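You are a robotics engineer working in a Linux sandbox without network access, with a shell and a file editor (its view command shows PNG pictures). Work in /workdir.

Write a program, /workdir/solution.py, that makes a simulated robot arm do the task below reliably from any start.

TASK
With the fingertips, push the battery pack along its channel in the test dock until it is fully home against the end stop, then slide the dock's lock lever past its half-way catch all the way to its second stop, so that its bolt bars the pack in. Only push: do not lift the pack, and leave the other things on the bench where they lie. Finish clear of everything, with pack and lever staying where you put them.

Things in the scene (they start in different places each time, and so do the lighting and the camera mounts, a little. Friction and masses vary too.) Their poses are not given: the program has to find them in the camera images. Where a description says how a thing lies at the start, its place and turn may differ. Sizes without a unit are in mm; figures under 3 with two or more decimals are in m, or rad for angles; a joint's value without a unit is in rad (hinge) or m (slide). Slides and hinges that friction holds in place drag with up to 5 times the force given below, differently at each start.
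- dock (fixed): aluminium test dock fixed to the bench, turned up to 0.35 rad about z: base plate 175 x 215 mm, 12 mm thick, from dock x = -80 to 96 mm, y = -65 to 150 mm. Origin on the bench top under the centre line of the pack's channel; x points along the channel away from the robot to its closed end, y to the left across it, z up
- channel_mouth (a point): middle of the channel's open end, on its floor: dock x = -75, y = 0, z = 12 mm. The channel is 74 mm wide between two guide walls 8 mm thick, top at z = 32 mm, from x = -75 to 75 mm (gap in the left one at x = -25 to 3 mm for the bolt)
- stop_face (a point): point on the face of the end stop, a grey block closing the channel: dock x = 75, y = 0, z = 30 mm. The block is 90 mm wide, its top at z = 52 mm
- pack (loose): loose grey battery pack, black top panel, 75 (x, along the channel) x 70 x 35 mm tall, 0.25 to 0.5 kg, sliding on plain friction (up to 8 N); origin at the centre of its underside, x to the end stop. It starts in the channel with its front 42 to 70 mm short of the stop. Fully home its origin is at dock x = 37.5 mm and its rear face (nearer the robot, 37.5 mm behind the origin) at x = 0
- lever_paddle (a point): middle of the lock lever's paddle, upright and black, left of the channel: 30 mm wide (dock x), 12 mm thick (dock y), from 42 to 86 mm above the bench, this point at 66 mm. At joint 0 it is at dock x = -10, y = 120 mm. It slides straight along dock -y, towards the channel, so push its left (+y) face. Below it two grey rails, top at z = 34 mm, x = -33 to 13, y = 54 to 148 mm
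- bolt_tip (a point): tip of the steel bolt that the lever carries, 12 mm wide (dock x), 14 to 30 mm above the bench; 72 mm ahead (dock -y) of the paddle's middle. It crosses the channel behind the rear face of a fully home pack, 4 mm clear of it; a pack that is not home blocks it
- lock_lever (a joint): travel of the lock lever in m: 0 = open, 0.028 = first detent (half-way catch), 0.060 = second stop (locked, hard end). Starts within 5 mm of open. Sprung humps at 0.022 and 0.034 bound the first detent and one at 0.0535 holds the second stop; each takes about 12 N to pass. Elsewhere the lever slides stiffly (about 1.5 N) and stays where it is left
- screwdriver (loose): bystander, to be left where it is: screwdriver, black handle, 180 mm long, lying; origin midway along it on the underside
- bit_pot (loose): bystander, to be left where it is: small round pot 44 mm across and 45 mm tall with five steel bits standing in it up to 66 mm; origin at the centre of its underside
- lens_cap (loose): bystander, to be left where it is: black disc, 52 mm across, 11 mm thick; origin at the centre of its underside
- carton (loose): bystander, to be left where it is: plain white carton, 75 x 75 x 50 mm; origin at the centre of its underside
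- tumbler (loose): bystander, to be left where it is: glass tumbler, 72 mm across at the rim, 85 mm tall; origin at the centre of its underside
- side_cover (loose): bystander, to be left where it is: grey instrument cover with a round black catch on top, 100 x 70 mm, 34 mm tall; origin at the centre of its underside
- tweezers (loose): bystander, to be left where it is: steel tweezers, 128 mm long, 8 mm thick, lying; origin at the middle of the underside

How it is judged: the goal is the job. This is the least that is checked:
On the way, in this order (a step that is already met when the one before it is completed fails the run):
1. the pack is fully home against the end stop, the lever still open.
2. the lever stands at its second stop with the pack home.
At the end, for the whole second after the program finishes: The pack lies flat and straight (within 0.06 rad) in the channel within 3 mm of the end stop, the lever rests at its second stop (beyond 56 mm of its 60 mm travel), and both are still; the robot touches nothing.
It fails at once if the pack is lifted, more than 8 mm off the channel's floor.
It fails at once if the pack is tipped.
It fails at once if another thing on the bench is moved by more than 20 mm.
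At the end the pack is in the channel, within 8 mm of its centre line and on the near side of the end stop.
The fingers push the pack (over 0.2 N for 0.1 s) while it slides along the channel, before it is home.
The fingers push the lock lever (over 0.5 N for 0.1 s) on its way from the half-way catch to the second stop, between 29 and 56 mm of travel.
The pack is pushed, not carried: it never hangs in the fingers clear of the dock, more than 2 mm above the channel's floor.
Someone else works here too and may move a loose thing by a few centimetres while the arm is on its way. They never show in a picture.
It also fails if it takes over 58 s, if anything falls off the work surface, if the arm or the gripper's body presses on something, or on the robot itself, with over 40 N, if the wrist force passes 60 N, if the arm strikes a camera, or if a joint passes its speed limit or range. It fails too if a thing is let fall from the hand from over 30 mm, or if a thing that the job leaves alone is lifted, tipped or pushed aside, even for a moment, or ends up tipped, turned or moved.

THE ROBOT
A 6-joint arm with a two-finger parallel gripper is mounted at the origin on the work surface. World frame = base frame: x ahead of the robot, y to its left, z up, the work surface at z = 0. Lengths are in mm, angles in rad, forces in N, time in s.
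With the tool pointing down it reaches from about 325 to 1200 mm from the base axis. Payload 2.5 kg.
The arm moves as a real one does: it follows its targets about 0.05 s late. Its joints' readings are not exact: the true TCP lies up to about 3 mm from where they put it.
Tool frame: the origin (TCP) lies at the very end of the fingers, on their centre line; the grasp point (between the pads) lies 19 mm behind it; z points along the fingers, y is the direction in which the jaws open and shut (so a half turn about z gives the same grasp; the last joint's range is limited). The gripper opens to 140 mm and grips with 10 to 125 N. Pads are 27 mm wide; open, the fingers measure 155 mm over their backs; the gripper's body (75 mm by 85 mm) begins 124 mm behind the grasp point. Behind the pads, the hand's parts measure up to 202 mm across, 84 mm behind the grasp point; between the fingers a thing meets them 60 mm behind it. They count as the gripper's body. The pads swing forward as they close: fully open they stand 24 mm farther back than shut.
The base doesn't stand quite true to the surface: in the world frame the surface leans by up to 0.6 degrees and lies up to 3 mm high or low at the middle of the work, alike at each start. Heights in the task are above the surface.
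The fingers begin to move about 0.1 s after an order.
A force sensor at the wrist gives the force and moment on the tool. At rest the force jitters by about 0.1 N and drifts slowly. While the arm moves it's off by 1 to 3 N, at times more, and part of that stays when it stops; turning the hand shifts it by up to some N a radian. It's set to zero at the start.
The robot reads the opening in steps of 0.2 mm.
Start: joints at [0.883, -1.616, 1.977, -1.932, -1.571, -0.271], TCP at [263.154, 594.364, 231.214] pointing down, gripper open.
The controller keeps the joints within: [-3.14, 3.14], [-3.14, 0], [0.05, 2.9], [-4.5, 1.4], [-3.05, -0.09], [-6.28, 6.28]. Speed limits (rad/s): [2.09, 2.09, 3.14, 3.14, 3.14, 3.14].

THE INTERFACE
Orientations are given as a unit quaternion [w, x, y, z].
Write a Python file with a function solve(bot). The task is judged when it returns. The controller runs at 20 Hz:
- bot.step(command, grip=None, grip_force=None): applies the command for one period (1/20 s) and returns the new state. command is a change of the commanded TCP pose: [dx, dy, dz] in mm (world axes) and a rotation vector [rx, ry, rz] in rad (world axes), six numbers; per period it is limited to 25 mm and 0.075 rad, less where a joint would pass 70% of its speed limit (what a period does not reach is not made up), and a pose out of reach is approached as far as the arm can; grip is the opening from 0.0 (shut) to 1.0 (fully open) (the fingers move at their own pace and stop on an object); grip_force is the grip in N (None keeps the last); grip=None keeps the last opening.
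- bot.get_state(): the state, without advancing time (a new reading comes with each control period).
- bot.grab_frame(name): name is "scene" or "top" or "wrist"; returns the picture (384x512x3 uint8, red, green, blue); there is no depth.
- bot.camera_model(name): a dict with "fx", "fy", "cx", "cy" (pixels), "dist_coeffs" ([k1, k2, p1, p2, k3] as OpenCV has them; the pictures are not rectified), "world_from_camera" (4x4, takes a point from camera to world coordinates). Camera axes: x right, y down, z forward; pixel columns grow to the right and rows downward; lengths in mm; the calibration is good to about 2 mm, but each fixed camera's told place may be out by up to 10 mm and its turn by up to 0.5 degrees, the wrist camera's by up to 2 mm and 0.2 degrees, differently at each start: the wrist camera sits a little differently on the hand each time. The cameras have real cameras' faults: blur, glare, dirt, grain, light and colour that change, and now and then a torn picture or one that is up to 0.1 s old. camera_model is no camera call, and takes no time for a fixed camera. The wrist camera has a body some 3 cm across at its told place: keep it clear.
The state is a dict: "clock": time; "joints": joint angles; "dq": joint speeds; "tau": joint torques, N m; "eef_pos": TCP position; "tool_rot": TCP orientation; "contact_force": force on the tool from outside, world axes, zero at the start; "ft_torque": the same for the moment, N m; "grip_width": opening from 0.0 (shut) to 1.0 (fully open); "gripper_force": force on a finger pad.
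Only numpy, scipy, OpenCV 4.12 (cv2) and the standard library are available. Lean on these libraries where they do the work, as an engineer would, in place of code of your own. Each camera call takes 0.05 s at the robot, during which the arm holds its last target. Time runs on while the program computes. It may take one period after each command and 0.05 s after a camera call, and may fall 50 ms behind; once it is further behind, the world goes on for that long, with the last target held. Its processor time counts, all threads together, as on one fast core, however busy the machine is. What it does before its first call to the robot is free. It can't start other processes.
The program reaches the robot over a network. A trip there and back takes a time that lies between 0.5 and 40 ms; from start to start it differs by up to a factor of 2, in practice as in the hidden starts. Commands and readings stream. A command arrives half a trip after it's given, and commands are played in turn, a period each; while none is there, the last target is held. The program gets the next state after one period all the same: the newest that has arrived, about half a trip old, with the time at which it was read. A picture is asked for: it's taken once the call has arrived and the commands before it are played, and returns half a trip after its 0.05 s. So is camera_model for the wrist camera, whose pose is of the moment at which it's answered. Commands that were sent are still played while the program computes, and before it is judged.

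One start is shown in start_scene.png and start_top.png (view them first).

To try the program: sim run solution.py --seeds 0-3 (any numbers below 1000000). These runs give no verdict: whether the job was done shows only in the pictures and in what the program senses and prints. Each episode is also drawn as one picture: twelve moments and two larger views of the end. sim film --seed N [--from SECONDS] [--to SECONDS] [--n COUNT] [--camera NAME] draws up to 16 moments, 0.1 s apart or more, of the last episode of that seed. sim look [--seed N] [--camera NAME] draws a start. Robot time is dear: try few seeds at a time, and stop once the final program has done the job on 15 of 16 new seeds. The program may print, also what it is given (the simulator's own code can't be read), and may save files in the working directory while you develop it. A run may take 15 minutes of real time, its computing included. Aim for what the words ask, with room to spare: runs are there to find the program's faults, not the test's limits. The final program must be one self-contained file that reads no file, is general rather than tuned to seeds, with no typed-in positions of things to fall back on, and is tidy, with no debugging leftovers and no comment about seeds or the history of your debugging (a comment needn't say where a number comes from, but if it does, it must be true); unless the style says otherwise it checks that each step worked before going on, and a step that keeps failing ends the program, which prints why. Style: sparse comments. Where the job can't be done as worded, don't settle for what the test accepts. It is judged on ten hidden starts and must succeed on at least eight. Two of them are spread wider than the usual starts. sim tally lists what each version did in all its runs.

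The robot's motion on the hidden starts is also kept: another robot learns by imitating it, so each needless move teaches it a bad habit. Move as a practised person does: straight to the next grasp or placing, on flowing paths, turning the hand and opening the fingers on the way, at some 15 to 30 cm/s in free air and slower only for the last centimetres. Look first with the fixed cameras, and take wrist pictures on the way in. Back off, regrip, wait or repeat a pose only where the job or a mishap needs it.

View /workdir/start_scene.png

View /workdir/start_top.png

```bash
cd /workdir; ls -la; sim --help; sim run --help; sim look --help; sim film --help; nproc; python3 -c "import matplotlib; print('mpl')"
```

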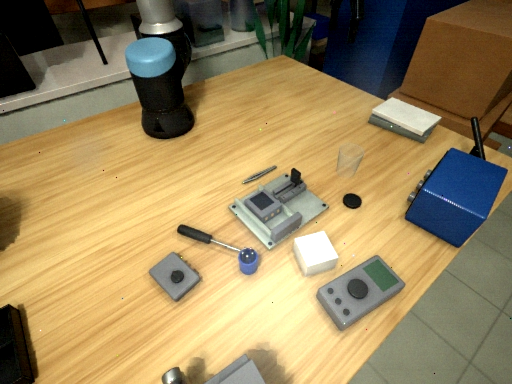

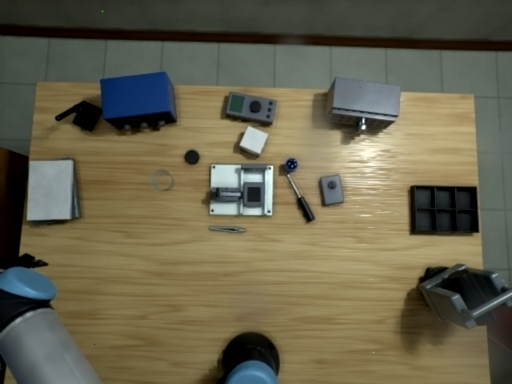

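```text
total 524
drwxr-xr-x  3 agent agent   4096 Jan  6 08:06 .
drwxr-xr-x 23 root  root    4096 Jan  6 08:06 ..
drwxr-xr-x  2 agent agent   4096 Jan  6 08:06 pics
-rw-r--r--  1 agent agent 308186 Jan  1  1970 start_scene.png
-rw-r--r--  1 agent agent 211162 Jan  1  1970 start_top.png
usage: sim [-h] {run,look,film,tally} ...

positional arguments:
  {run,look,film,tally}

options:
  -h, --help            show this help message and exit
usage: sim run [-h] [--seeds SEEDS] [--film] program

positional arguments:
  program

options:
  -h, --help     show this help message and exit
  --seeds SEEDS
  --film
usage: sim look [-h] [--seed SEED] [--camera CAMERA]

options:
  -h, --help       show this help message and exit
  --seed SEED
  --camera CAMERA
usage: sim film [-h] [--seed SEED] [--from START] [--to STOP] [--n N]
                [--camera CAMERA]

options:
  -h, --help       show this help message and exit
  --seed SEED
  --from START
  --to STOP
  --n N
  --camera CAMERA
4
Traceback (most recent call last):
  File "<string>", line 1, in <module>
    import matplotlib; print('mpl')
    ^^^^^^^^^^^^^^^^^
ModuleNotFoundError: No module named 'matplotlib'
```

```bash
cd /workdir; mkdir -p data; cat > probe.py <<'E'
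import numpy as np, pickle, time, os
def solve(bot):
    d={'state':bot.get_state()}
    for n in ('scene','top','wrist'):
        d[n]=[bot.grab_frame(n) for _ in range(2)]; d[n+'_m']=bot.camera_model(n)
        print(n,d[n+'_m'])
    print(d['state'])
    pickle.dump(d,open('/workdir/data/p%d.pkl'%int(time.time()*1000),'wb'))
E
sim run probe.py --seeds 0-5; ls data pics
```

```text
seed 0: ran (1.77 s)
  peaks (forces smoothed over 0.04 s; joint_speed as a share of its limit): {'wrist_N': 0.03, 'joint_speed': 0.0}
  printed:
    scene {'fx': 278.6346666666667, 'fy': 278.6346666666667, 'cx': 263.21200000000005, 'cy': 191.12133333333335, 'dist_coeffs': array([0., 0., 0., 0., 0.]), 'world_from_camera': array([[ 6.46840490e-01,  5.77209186e-01, -4.98424454e-01,
             9.29047255e+02],
           [ 7.62621107e-01, -4.91744918e-01,  4.20233248e-01,
            -3.07973052e+02],
           [-2.53520116e-03, -6.51932889e-01, -7.58272432e-01,
             6.23682391e+02],
           [ 0.00000000e+00,  0.00000000e+00,  0.00000000e+00,
             1.00000000e+00]])}
    top {'fx': 351.8186666666667, 'fy': 351.8186666666667, 'cx': 255.5, 'cy': 191.5, 'dist_coeffs': array([-0.05,  0.06,  0.  ,  0.  ,  0.  ]), 'world_from_camera': array([[-1.01641218e-02, -9.93272138e-01,  1.15356623e-01,
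             4.44203565e+02],
           [-9.99948212e-01,  1.00370249e-02, -1.68259320e-03,
            -8.55709038e+00],
           [ 5.13435646e-04, -1.15367751e-01, -9.93322716e-01,
             1.20112457e+03],
           [ 0.00000000e+00,  0.00000000e+00,  0.00000000e+00,
             1.00000000e+00]])}
    wrist {'fx': 185.12975288303127, 'fy': 185.23729818780888, 'cx': 257.53070840197694, 'cy': 194.39739703459637, 'dist_coeffs': array([0., 0., 0., 0., 0.]), 'world_from_camera': array([[ 9.14189269e-01, -3.97233412e-01, -8.03965030e-02,
             2.97139129e+02],
           [-4.05287357e-01, -8.96204147e-01, -1.80444686e-01,
             6.50972655e+02],
           [-3.73021298e-04,  1.97544282e-01, -9.80293894e-01,
             4.55393659e+02],
           [ 0.00000000e+00,  0.00000000e+00,  0.00000000e+00,
             1.00000000e+00]])}
    {'clock': 0.0, 'joints': array([ 0.88299328, -1.61630353,  1.97741296, -1.93189764, -1.57080128,
           -0.27101764]), 'dq': array([ 5.56830840e-04, -3.08107412e-04, -1.40491101e-03,  2.73996297e-05,
           -1.16171799e-03, -2.85168045e-04]), 'tau': array([-5.10363594e-01, -3.98263176e+01, -4.47471481e+01, -4.28217204e+00,
           -3.77934611e-02,  5.66832753e-03]), 'eef_pos': array([263.15273602, 594.35523622, 231.20706762]), 'tool_rot': array([ 3.58454530e-06,  8.38099977e-01,  5.45516661e-01, -3.11924060e-06]), 'contact_force': array([0., 0., 0.]), 'ft_torque': array([-5.21134265e-05, -7.33252560e-04,  4.43552099e-04]), 'gripper_force': 0.0, 'grip_width': 0.9996999999999999}
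seed 1: ran (1.77 s)
  peaks (forces smoothed over 0.04 s; joint_speed as a share of its limit): {'wrist_N': 0.03, 'joint_speed': 0.0}
  printed:
    scene {'fx': 278.6346666666667, 'fy': 278.6346666666667, 'cx': 263.21200000000005, 'cy': 191.12133333333335, 'dist_coeffs': array([0., 0., 0., 0., 0.]), 'world_from_camera': array([[ 6.74632194e-01,  5.35655644e-01, -5.07882303e-01,
             9.33151403e+02],
           [ 7.38147523e-01, -4.86661897e-01,  4.67224178e-01,
            -3.28168131e+02],
           [ 3.10430294e-03, -6.90096536e-01, -7.23710670e-01,
             5.81410030e+02],
           [ 0.00000000e+00,  0.00000000e+00,  0.00000000e+00,
             1.00000000e+00]])}
    top {'fx': 351.8186666666667, 'fy': 351.8186666666667, 'cx': 255.5, 'cy': 191.5, 'dist_coeffs': array([-0.05,  0.06,  0.  ,  0.  ,  0.  ]), 'world_from_camera': array([[-1.99425924e-02, -9.91982308e-01,  1.24793402e-01,
             4.21929322e+02],
           [-9.99775986e-01,  2.06713024e-02,  4.54704551e-03,
             3.50395930e+00],
           [-7.09023084e-03, -1.24674766e-01, -9.92172329e-01,
             1.21924460e+03],
           [ 0.00000000e+00,  0.00000000e+00,  0.00000000e+00,
             1.00000000e+00]])}
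    wrist {'fx': 185.12975288303127, 'fy': 185.23729818780888, 'cx': 257.53070840197694, 'cy': 194.39739703459637, 'dist_coeffs': array([0., 0., 0., 0., 0.]), 'world_from_camera': array([[ 9.14189364e-01, -3.97233212e-01, -8.03964011e-02,
             2.97139721e+02],
           [-4.05287141e-01, -8.96204270e-01, -1.80444563e-01,
             6.50972380e+02],
           [-3.73024599e-04,  1.97544128e-01, -9.80293925e-01,
             4.55392708e+02],
           [ 0.00000000e+00,  0.00000000e+00,  0.00000000e+00,
             1.00000000e+00]])}
    {'clock': 0.0, 'joints': array([ 0.88300147, -1.61629603,  1.97740154, -1.93190579, -1.57079897,
           -0.27099598]), 'dq': array([-0.0001645 ,  0.00020038, -0.00125106,  0.00041811,  0.00084551,
            0.00062498]), 'tau': array([-5.07321698e-01, -3.98447119e+01, -4.47402054e+01, -4.28008886e+00,
           -2.22926363e-02,  1.31201407e-02]), 'eef_pos': array([263.15340459, 594.36544283, 231.21081675]), 'tool_rot': array([6.63865669e-07, 8.38103652e-01, 5.45511016e-01, 2.28594751e-06]), 'contact_force': array([0., 0., 0.]), 'ft_torque': array([0.00849881, 0.00566555, 0.00320245]), 'gripper_force': 0.0, 'grip_width': 0.9996999999999999}
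seed 2: ran (1.8 s)
  peaks (forces smoothed over 0.04 s; joint_speed as a share of its limit): {'wrist_N': 0.03, 'joint_speed': 0.0}
  printed:
    scene {'fx': 278.6346666666667, 'fy': 278.6346666666667, 'cx': 263.21200000000005, 'cy': 191.12133333333335, 'dist_coeffs': array([0., 0., 0., 0., 0.]), 'world_from_camera': array([[ 6.30064806e-01,  5.81916017e-01, -5.14190714e-01,
             9.46892135e+02],
           [ 7.76346065e-01, -4.86925638e-01,  4.00237693e-01,
            -2.98571448e+02],
           [-1.74679175e-02, -6.51365621e-01, -7.58562917e-01,
             6.05318726e+02],
           [ 0.00000000e+00,  0.00000000e+00,  0.00000000e+00,
             1.00000000e+00]])}
    top {'fx': 351.8186666666667, 'fy': 351.8186666666667, 'cx': 255.5, 'cy': 191.5, 'dist_coeffs': array([-0.05,  0.06,  0.  ,  0.  ,  0.  ]), 'world_from_camera': array([[ 1.41039473e-02, -9.92442915e-01,  1.21893969e-01,
             4.36961805e+02],
           [-9.99603898e-01, -1.69638193e-02, -2.24560868e-02,
             1.85347775e+01],
           [ 2.43541715e-02, -1.21528967e-01, -9.92289063e-01,
             1.22889200e+03],
           [ 0.00000000e+00,  0.00000000e+00,  0.00000000e+00,
             1.00000000e+00]])}
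    wrist {'fx': 185.12975288303127, 'fy': 185.23729818780888, 'cx': 257.53070840197694, 'cy': 194.39739703459637, 'dist_coeffs': array([0., 0., 0., 0., 0.]), 'world_from_camera': array([[ 9.14189385e-01, -3.97233154e-01, -8.03964567e-02,
             2.97141164e+02],
           [-4.05287096e-01, -8.96204273e-01, -1.80444650e-01,
             6.50973391e+02],
           [-3.73050511e-04,  1.97544230e-01, -9.80293904e-01,
             4.55391573e+02],
           [ 0.00000000e+00,  0.00000000e+00,  0.00000000e+00,
             1.00000000e+00]])}
    {'clock': 0.0, 'joints': array([ 0.88301249, -1.61629575,  1.9774068 , -1.93189841, -1.57080788,
           -0.27098941]), 'dq': array([-0.00029457, -0.00045088,  0.00030299,  0.00083788,  0.00034008,
           -0.00105216]), 'tau': array([-5.10313202e-01, -3.98570767e+01, -4.47476963e+01, -4.28245168e+00,
           -3.65206354e-02, -1.00470725e-02]), 'eef_pos': array([263.14577269, 594.36197049, 231.2063089 ]), 'tool_rot': array([ 6.86051740e-06,  8.38102438e-01,  5.45512882e-01, -2.53937894e-06]), 'contact_force': array([0., 0., 0.]), 'ft_torque': array([-0.00013047,  0.00123469,  0.00093107]), 'gripper_force': 0.0, 'grip_width': 0.9996999999999999}
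seed 3: ran (1.72 s)
  peaks (forces smoothed over 0.04 s; joint_speed as a share of its limit): {'wrist_N': 0.03, 'joint_speed': 0.0}
  printed:
    scene {'fx': 278.6346666666667, 'fy': 278.6346666666667, 'cx': 263.21200000000005, 'cy': 191.12133333333335, 'dist_coeffs': array([0., 0., 0., 0., 0.]), 'world_from_camera': array([[ 6.40355284e-01,  5.75994145e-01, -5.08110082e-01,
             9.47432936e+02],
           [ 7.68013900e-01, -4.88774200e-01,  4.13828988e-01,
            -3.13110659e+02],
           [-9.98802431e-03, -6.55233185e-01, -7.55360651e-01,
             6.06860569e+02],
           [ 0.00000000e+00,  0.00000000e+00,  0.00000000e+00,
             1.00000000e+00]])}
    top {'fx': 351.8186666666667, 'fy': 351.8186666666667, 'cx': 255.5, 'cy': 191.5, 'dist_coeffs': array([-0.05,  0.06,  0.  ,  0.  ,  0.  ]), 'world_from_camera': array([[ 2.34067090e-02, -9.95675133e-01,  8.99063748e-02,
             4.49526027e+02],
           [-9.99701391e-01, -2.26799617e-02,  9.09663751e-03,
             1.98555013e+00],
           [-7.01822262e-03, -9.00924502e-02, -9.95908678e-01,
             1.22881394e+03],
           [ 0.00000000e+00,  0.00000000e+00,  0.00000000e+00,
             1.00000000e+00]])}
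    wrist {'fx': 185.12975288303127, 'fy': 185.23729818780888, 'cx': 257.53070840197694, 'cy': 194.39739703459637, 'dist_coeffs': array([0., 0., 0., 0., 0.]), 'world_from_camera': array([[ 9.14189359e-01, -3.97233200e-01, -8.03965211e-02,
             2.97139646e+02],
           [-4.05287153e-01, -8.96204230e-01, -1.80444732e-01,
             6.50972755e+02],
           [-3.73064163e-04,  1.97544331e-01, -9.80293884e-01,
             4.55392935e+02],
           [ 0.00000000e+00,  0.00000000e+00,  0.00000000e+00,
             1.00000000e+00]])}
    {'clock': 0.0, 'joints': array([ 0.88300455, -1.61629722,  1.97739862, -1.93189934, -1.57078795,
           -0.27100029]), 'dq': array([-0.00046636,  0.00053767, -0.00024617,  0.00104552, -0.00049803,
           -0.00080721]), 'tau': array([-5.22053682e-01, -3.98778510e+01, -4.47508565e+01, -4.26671430e+00,
           -2.99012480e-02, -1.95426097e-03]), 'eef_pos': array([263.14802812, 594.36819591, 231.21269451]), 'tool_rot': array([-4.23714200e-06,  8.38101635e-01,  5.45514115e-01, -4.95563884e-07]), 'contact_force': array([0., 0., 0.]), 'ft_torque': array([-0.00669064,  0.00104794,  0.00510045]), 'gripper_force': 0.0, 'grip_width': 0.9996999999999999}
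seed 4: ran (1.72 s)
  peaks (forces smoothed over 0.04 s; joint_speed as a share of its limit): {'wrist_N': 0.03, 'joint_speed': 0.0}
  printed:
    scene {'fx': 278.6346666666667, 'fy': 278.6346666666667, 'cx': 263.21200000000005, 'cy': 191.12133333333335, 'dist_coeffs': array([0., 0., 0., 0., 0.]), 'world_from_camera': array([[ 6.27708540e-01,  5.62856465e-01, -5.37749559e-01,
             9.44607591e+02],
           [ 7.78309014e-01, -4.66857088e-01,  4.19856568e-01,
            -2.89243872e+02],
           [-1.47332099e-02, -6.82082883e-01, -7.31126441e-01,
             6.09981981e+02],
           [ 0.00000000e+00,  0.00000000e+00,  0.00000000e+00,
             1.00000000e+00]])}
    top {'fx': 351.8186666666667, 'fy': 351.8186666666667, 'cx': 255.5, 'cy': 191.5, 'dist_coeffs': array([-0.05,  0.06,  0.  ,  0.  ,  0.  ]), 'world_from_camera': array([[ 9.14384596e-03, -9.91863027e-01,  1.26980812e-01,
             4.23821805e+02],
           [-9.99828554e-01, -7.02391804e-03,  1.71326175e-02,
            -1.01816237e+01],
           [-1.61013070e-02, -1.27115700e-01, -9.91757201e-01,
             1.22085018e+03],
           [ 0.00000000e+00,  0.00000000e+00,  0.00000000e+00,
             1.00000000e+00]])}
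    wrist {'fx': 185.12975288303127, 'fy': 185.23729818780888, 'cx': 257.53070840197694, 'cy': 194.39739703459637, 'dist_coeffs': array([0., 0., 0., 0., 0.]), 'world_from_camera': array([[ 9.14189359e-01, -3.97233200e-01, -8.03965211e-02,
             2.97139399e+02],
           [-4.05287153e-01, -8.96204230e-01, -1.80444732e-01,
             6.50971915e+02],
           [-3.73064163e-04,  1.97544331e-01, -9.80293884e-01,
             4.55392442e+02],
           [ 0.00000000e+00,  0.00000000e+00,  0.00000000e+00,
             1.00000000e+00]])}
    {'clock': 0.0, 'joints': array([ 0.8830034 , -1.61629568,  1.97740449, -1.93189277, -1.57079726,
           -0.27100085]), 'dq': array([-7.87815125e-05,  2.63504662e-04, -6.57021453e-04, -4.07812875e-06,
           -7.73405972e-04, -3.70439468e-05]), 'tau': array([-5.12759532e-01, -3.98679605e+01, -4.47509193e+01, -4.27688894e+00,
           -4.90655299e-02, -7.61876657e-03]), 'eef_pos': array([263.1477582 , 594.36144464, 231.20710504]), 'tool_rot': array([ 2.30812987e-06,  8.38101797e-01,  5.45513867e-01, -5.75415895e-06]), 'contact_force': array([0., 0., 0.]), 'ft_torque': array([ 0.00118687, -0.00221984,  0.01038776]), 'gripper_force': 0.0, 'grip_width': 0.9996999999999999}
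seed 5: ran (1.75 s)
  peaks (forces smoothed over 0.04 s; joint_speed as a share of its limit): {'wrist_N': 0.03, 'joint_speed': 0.0}
  printed:
    scene {'fx': 278.6346666666667, 'fy': 278.6346666666667, 'cx': 263.21200000000005, 'cy': 191.12133333333335, 'dist_coeffs': array([0., 0., 0., 0., 0.]), 'world_from_camera': array([[ 6.58131775e-01,  5.66249800e-01, -4.96209363e-01,
             9.37130331e+02],
           [ 7.52886240e-01, -4.90596739e-01,  4.38722177e-01,
            -3.17630517e+02],
           [ 4.98764970e-03, -6.62326206e-01, -7.49198985e-01,
             6.07799304e+02],
           [ 0.00000000e+00,  0.00000000e+00,  0.00000000e+00,
             1.00000000e+00]])}
    top {'fx': 351.8186666666667, 'fy': 351.8186666666667, 'cx': 255.5, 'cy': 191.5, 'dist_coeffs': array([-0.05,  0.06,  0.  ,  0.  ,  0.  ]), 'world_from_camera': array([[-1.86647009e-02, -9.93569762e-01,  1.11672544e-01,
             4.33864506e+02],
           [-9.99697518e-01,  1.67563984e-02, -1.80026736e-02,
             1.40529567e+01],
           [ 1.60156824e-02, -1.11974780e-01, -9.93581978e-01,
             1.20962680e+03],
           [ 0.00000000e+00,  0.00000000e+00,  0.00000000e+00,
             1.00000000e+00]])}
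    wrist {'fx': 185.12975288303127, 'fy': 185.23729818780888, 'cx': 257.53070840197694, 'cy': 194.39739703459637, 'dist_coeffs': array([0., 0., 0., 0., 0.]), 'world_from_camera': array([[ 9.14189451e-01, -3.97233044e-01, -8.03962489e-02,
             2.97140872e+02],
           [-4.05286947e-01, -8.96204328e-01, -1.80444712e-01,
             6.50973655e+02],
           [-3.72864130e-04,  1.97544202e-01, -9.80293910e-01,
             4.55392380e+02],
           [ 0.00000000e+00,  0.00000000e+00,  0.00000000e+00,
             1.00000000e+00]])}
    {'clock': 0.0, 'joints': array([ 0.88300516, -1.61630437,  1.97740236, -1.93191183, -1.57079571,
           -0.27101114]), 'dq': array([ 3.18661607e-04,  1.11736092e-03, -8.68864680e-04, -4.69472743e-04,
            2.95176569e-05, -3.01568618e-04]), 'tau': array([-5.11372019e-01, -3.98936698e+01, -4.47649693e+01, -4.27042358e+00,
           -5.28304164e-02,  6.58798785e-03]), 'eef_pos': array([263.15111782, 594.36816034, 231.21622353]), 'tool_rot': array([-2.93265079e-06,  8.38098508e-01,  5.45518919e-01,  8.25248831e-06]), 'contact_force': array([0., 0., 0.]), 'ft_torque': array([-0.00999708, -0.00351608, -0.00085289]), 'gripper_force': 0.0, 'grip_width': 0.9996999999999999}
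6 run
data:
p1799222826085.pkl
p1799222826144.pkl
p1799222826401.pkl
p1799222826492.pkl
p1799222830125.pkl
p1799222830416.pkl

pics:
```

```bash
cd /workdir; cat > v1.py <<'E'
import pickle,glob,cv2,numpy as np
rows=[];full=[]
for f in sorted(glob.glob('data/p*.pkl')):
    d=pickle.load(open(f,'rb'))
    r=[]
    for n in('top','scene'):
        m=d[n+'_m'];T=np.linalg.inv(m['world_from_camera']);p=T@[580,30,20,1];u=int(p[0]/p[2]*m['fx']+m['cx']);v=int(p[1]/p[2]*m['fy']+m['cy'])
        r.append(cv2.resize(d[n][0][v-60:v+60,u-75:u+75],None,fx=3.5,fy=3.5,interpolation=cv2.INTER_CUBIC))
    rows.append(np.vstack(r))
cv2.imwrite('a.png',np.vstack([np.hstack(rows[:3]),np.hstack(rows[3:])])[...,::-1])
cv2.imwrite('b.png',cv2.resize(d['wrist'][0],None,fx=2,fy=2)[...,::-1])
from scipy.spatial.transform import Rotation as R
s=d['state'];q=s['tool_rot'];T=np.eye(4);T[:3,:3]=R.from_quat(np.roll(q,-1)).as_matrix();T[:3,3]=s['eef_pos']
print(T.round(3));print((np.linalg.inv(T)@d['wrist_m']['world_from_camera']).round(4))
E
python3 v1.py
```

View /workdir/a.png

View /workdir/b.png

```text
[[ 4.05000e-01  9.14000e-01  0.00000e+00  2.63151e+02]
 [ 9.14000e-01 -4.05000e-01  0.00000e+00  5.94368e+02]
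 [ 0.00000e+00  0.00000e+00 -1.00000e+00  2.31216e+02]
 [ 0.00000e+00  0.00000e+00  0.00000e+00  1.00000e+00]]
[[-5.00000e-04 -9.80300e-01 -1.97600e-01  6.55234e+01]
 [ 1.00000e+00 -4.00000e-04 -5.00000e-04  8.16610e+00]
 [ 4.00000e-04 -1.97600e-01  9.80300e-01 -2.24175e+02]
 [ 0.00000e+00  0.00000e+00  0.00000e+00  1.00000e+00]]
```

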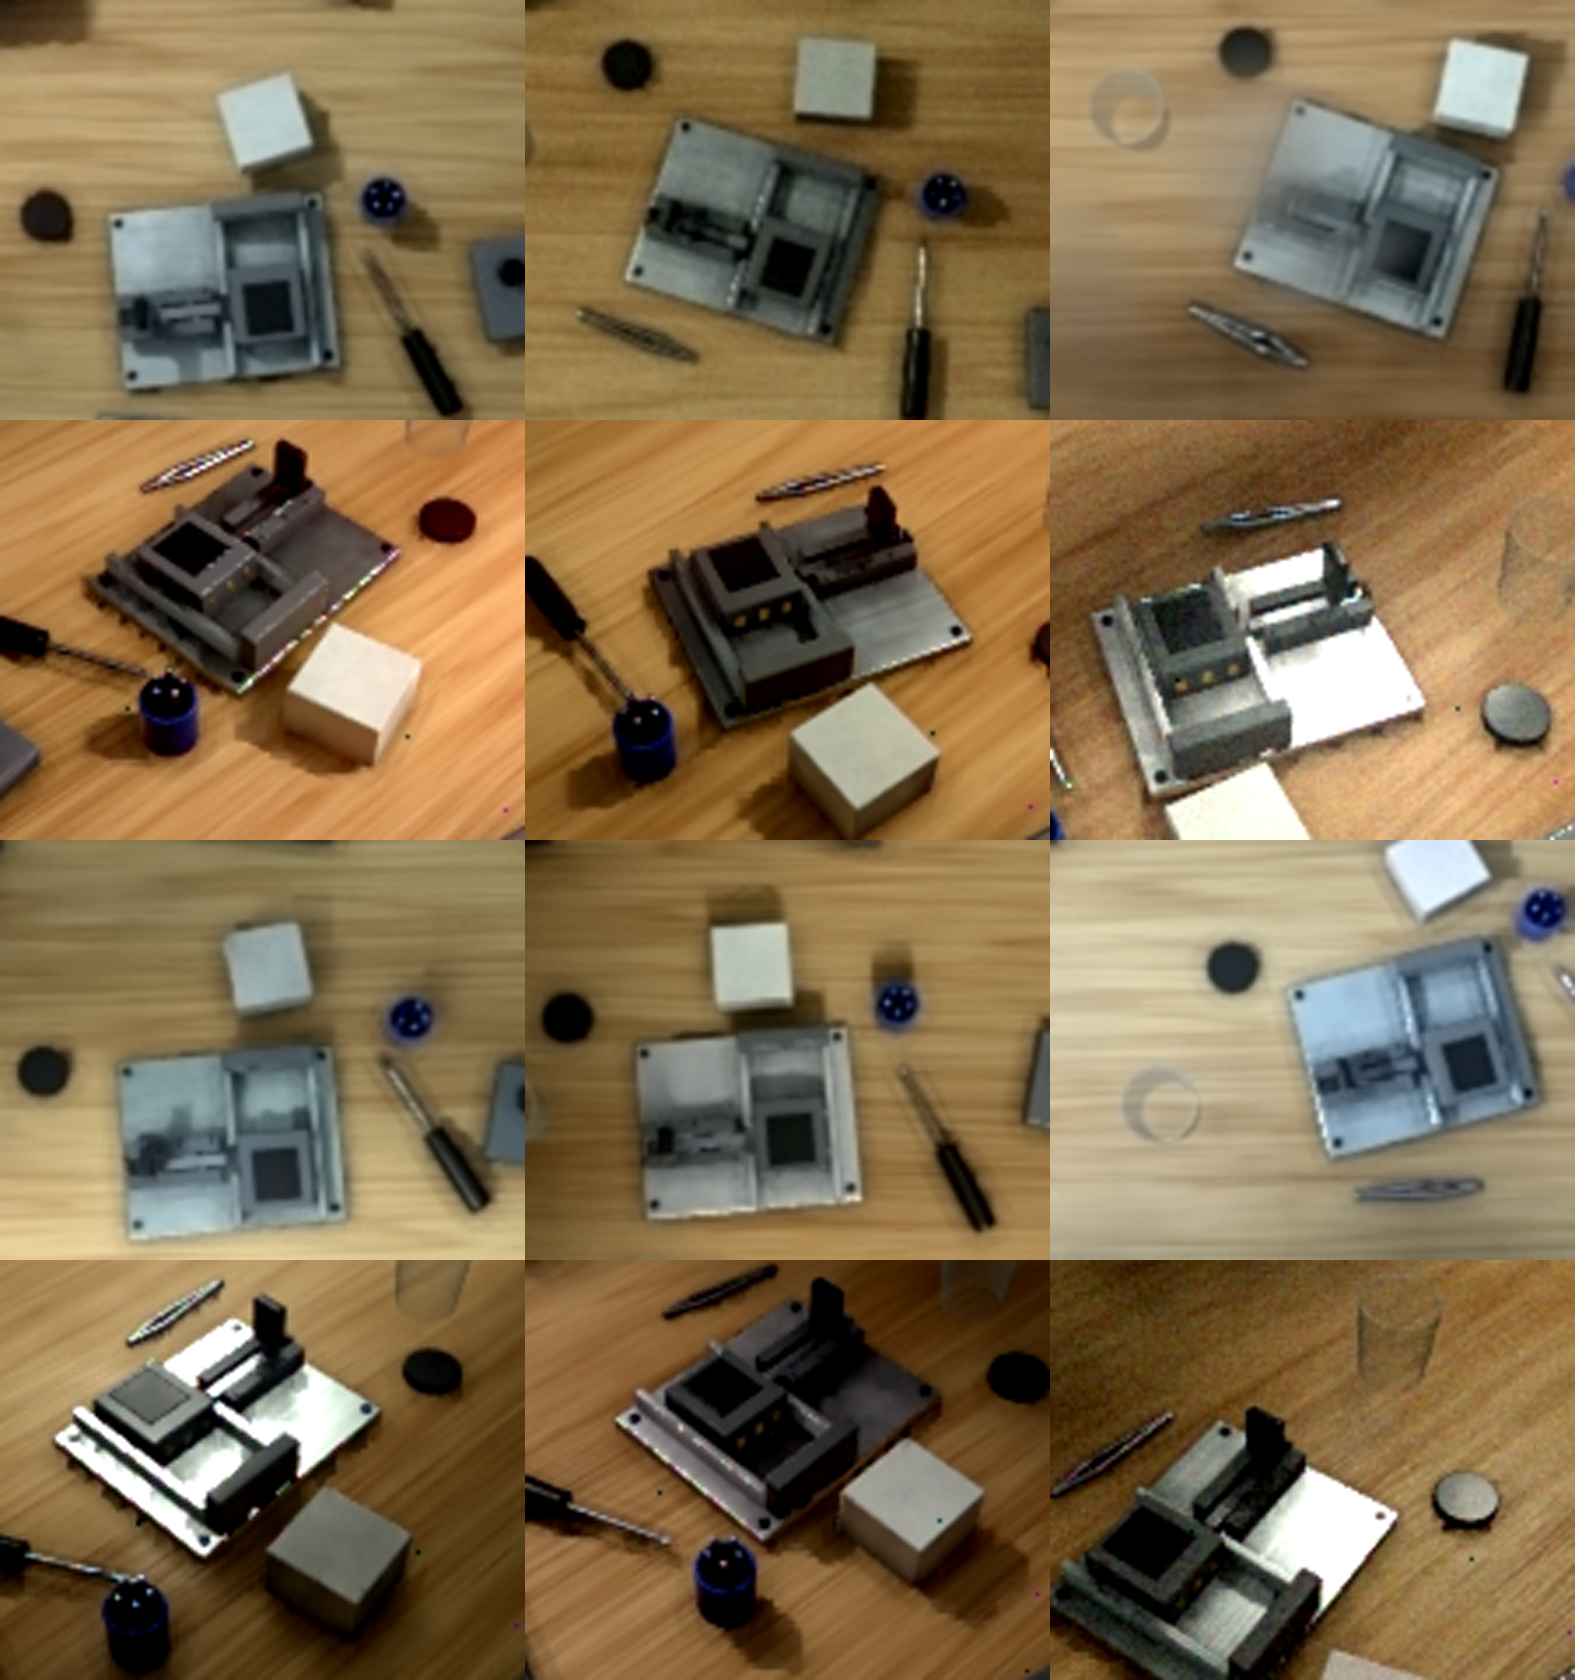

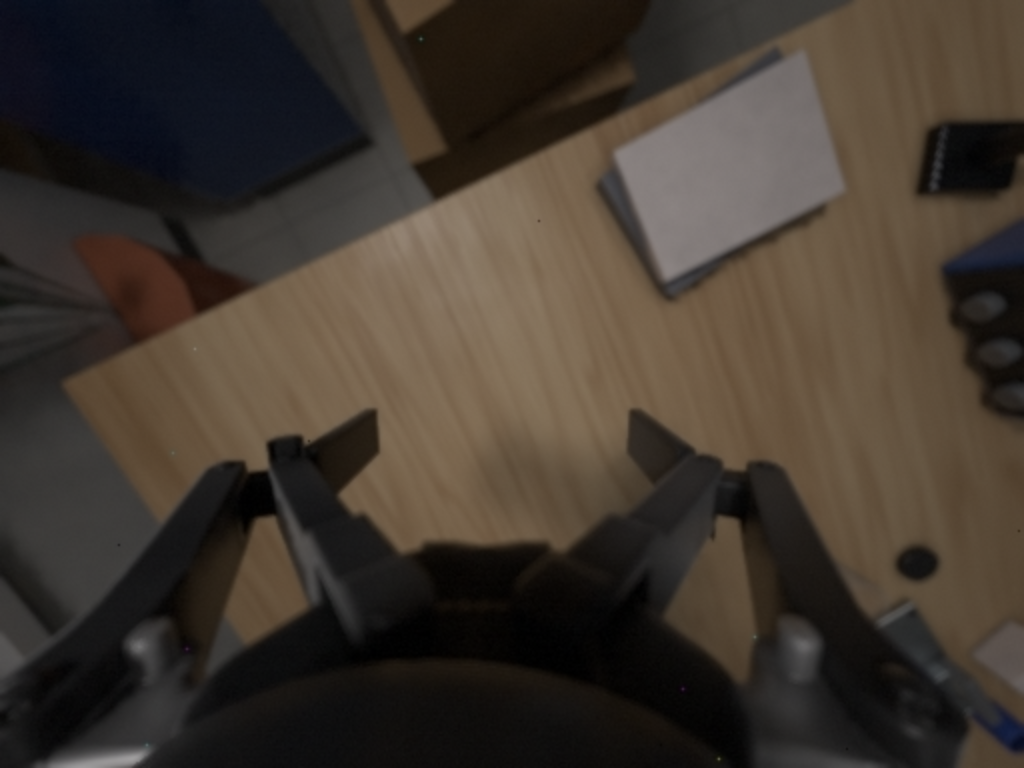

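```bash
cd /workdir; sim look --seed 10 --camera top; ls pics; cat > v2.py <<'E'
import pickle,glob,cv2,numpy as np
from coarse import *
import time
out=[]
for f in sorted(glob.glob('data/p*.pkl')):
    d=pickle.load(open(f,'rb'))
    t=time.process_time()
    pose,score,second=search_dock(d['top'][0],d['top_m'])
    print(pose.round(3),round(score,2),round(second,2),time.process_time()-t)
    X,Y=np.meshgrid(np.arange(120,-110,-.5),np.arange(180,-100,-.5),indexing='ij')
    im=sample(d['top'][0],d['top_m'],to_world(pose,np.dstack([X,Y,X*0+12])))
    cv2.rectangle(im,(60,48),(490,400),(255,0,0),1)
    out.append(im)
cv2.imwrite('a.png',np.vstack([np.hstack(out[:3]),np.hstack(out[3:])])[...,::-1])
E
cat > coarse.py <<'E'
import cv2, numpy as np
from scipy.spatial.transform import Rotation
cv2.setNumThreads(1)
PLATE=(-80.,96.,-65.,150.)
def to_world(dock,p):
    c,s=np.cos(dock[3]),np.sin(dock[3])
    return np.asarray(p,float)@np.array([[c,s,0],[-s,c,0],[0,0,1]])+dock[:3]
def project(cam,p):
    T=np.asarray(cam['world_from_camera']); q=(p-T[:3,3])@T[:3,:3]
    xy=q[...,:2]/q[...,2:]; r2=(xy**2).sum(-1,keepdims=True); k=cam['dist_coeffs']
    return xy*(1+r2*(k[0]+r2*(k[1]+r2*k[4])))*[cam['fx'],cam['fy']]+[cam['cx'],cam['cy']]
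def sample(img,cam,p):
    return cv2.remap(img,project(cam,p).astype(np.float32),None,cv2.INTER_LINEAR,borderMode=cv2.BORDER_REPLICATE)
def search_dock(img,cam):
    mm=4.
    X,Y=np.meshgrid(np.arange(180,1020,mm),np.arange(-520,520,mm),indexing='ij')
    v=np.log(sample(img,cam,np.dstack([X,Y,X*0+12])).astype(np.float32)+10)
    warm=v[...,0]-v[...,2]; lum=v.mean(2)
    g=np.arange(-40,41)*mm; U,V=np.meshgrid(g,g,indexing='ij')
    res=[]
    for a in np.arange(-.55,.56,.05):
        x=np.cos(a)*U+np.sin(a)*V+8; y=-np.sin(a)*U+np.cos(a)*V+42.5
        d=np.maximum(abs(x-8)-88,abs(y-42.5)-107.5)
        t=np.clip(d/mm,-1,1)*(abs(d)<20); t=(t-(abs(d)<20)*t.sum()/(abs(d)<20).sum()).astype(np.float32)
        s=cv2.filter2D(warm,-1,t/abs(t).sum()*2)
        _,m,_,(j,i)=cv2.minMaxLoc(s); res.append((m,a,i,j,s))
    m,a,i,j,s=max(res,key=lambda r:r[0])
    S=np.max([r[4] for r in res],0); S[max(i-25,0):i+25,max(j-25,0):j+25]=0
    p=np.array([X[i,j],Y[i,j],0,a]); p[:3]=to_world(p,[-8,-42.5,0])
    return p,m,S.max()
E
python3 v2.py
```

View /workdir/a.png

```text
picture: /workdir/pics/look_1.png
look_1.png
[5.02441e+02 2.87820e+01 0.00000e+00 1.50000e-01] 0.57 0.35 0.16850636399999996
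[8.94134e+02 3.77153e+02 0.00000e+00 5.00000e-02] 0.76 0.68 0.07053179700000012
[8.98441e+02 3.76782e+02 0.00000e+00 1.50000e-01] 0.85 0.46 0.06741679599999983
[8.82441e+02 3.88782e+02 0.00000e+00 1.50000e-01] 0.84 0.52 0.06778874599999996
[8.76283e+02 3.72914e+02 0.00000e+00 1.00000e-01] 0.88 0.63 0.06931414700000005
[8.90441e+02 3.72782e+02 0.00000e+00 1.50000e-01] 0.76 0.54 0.06876336599999999
```

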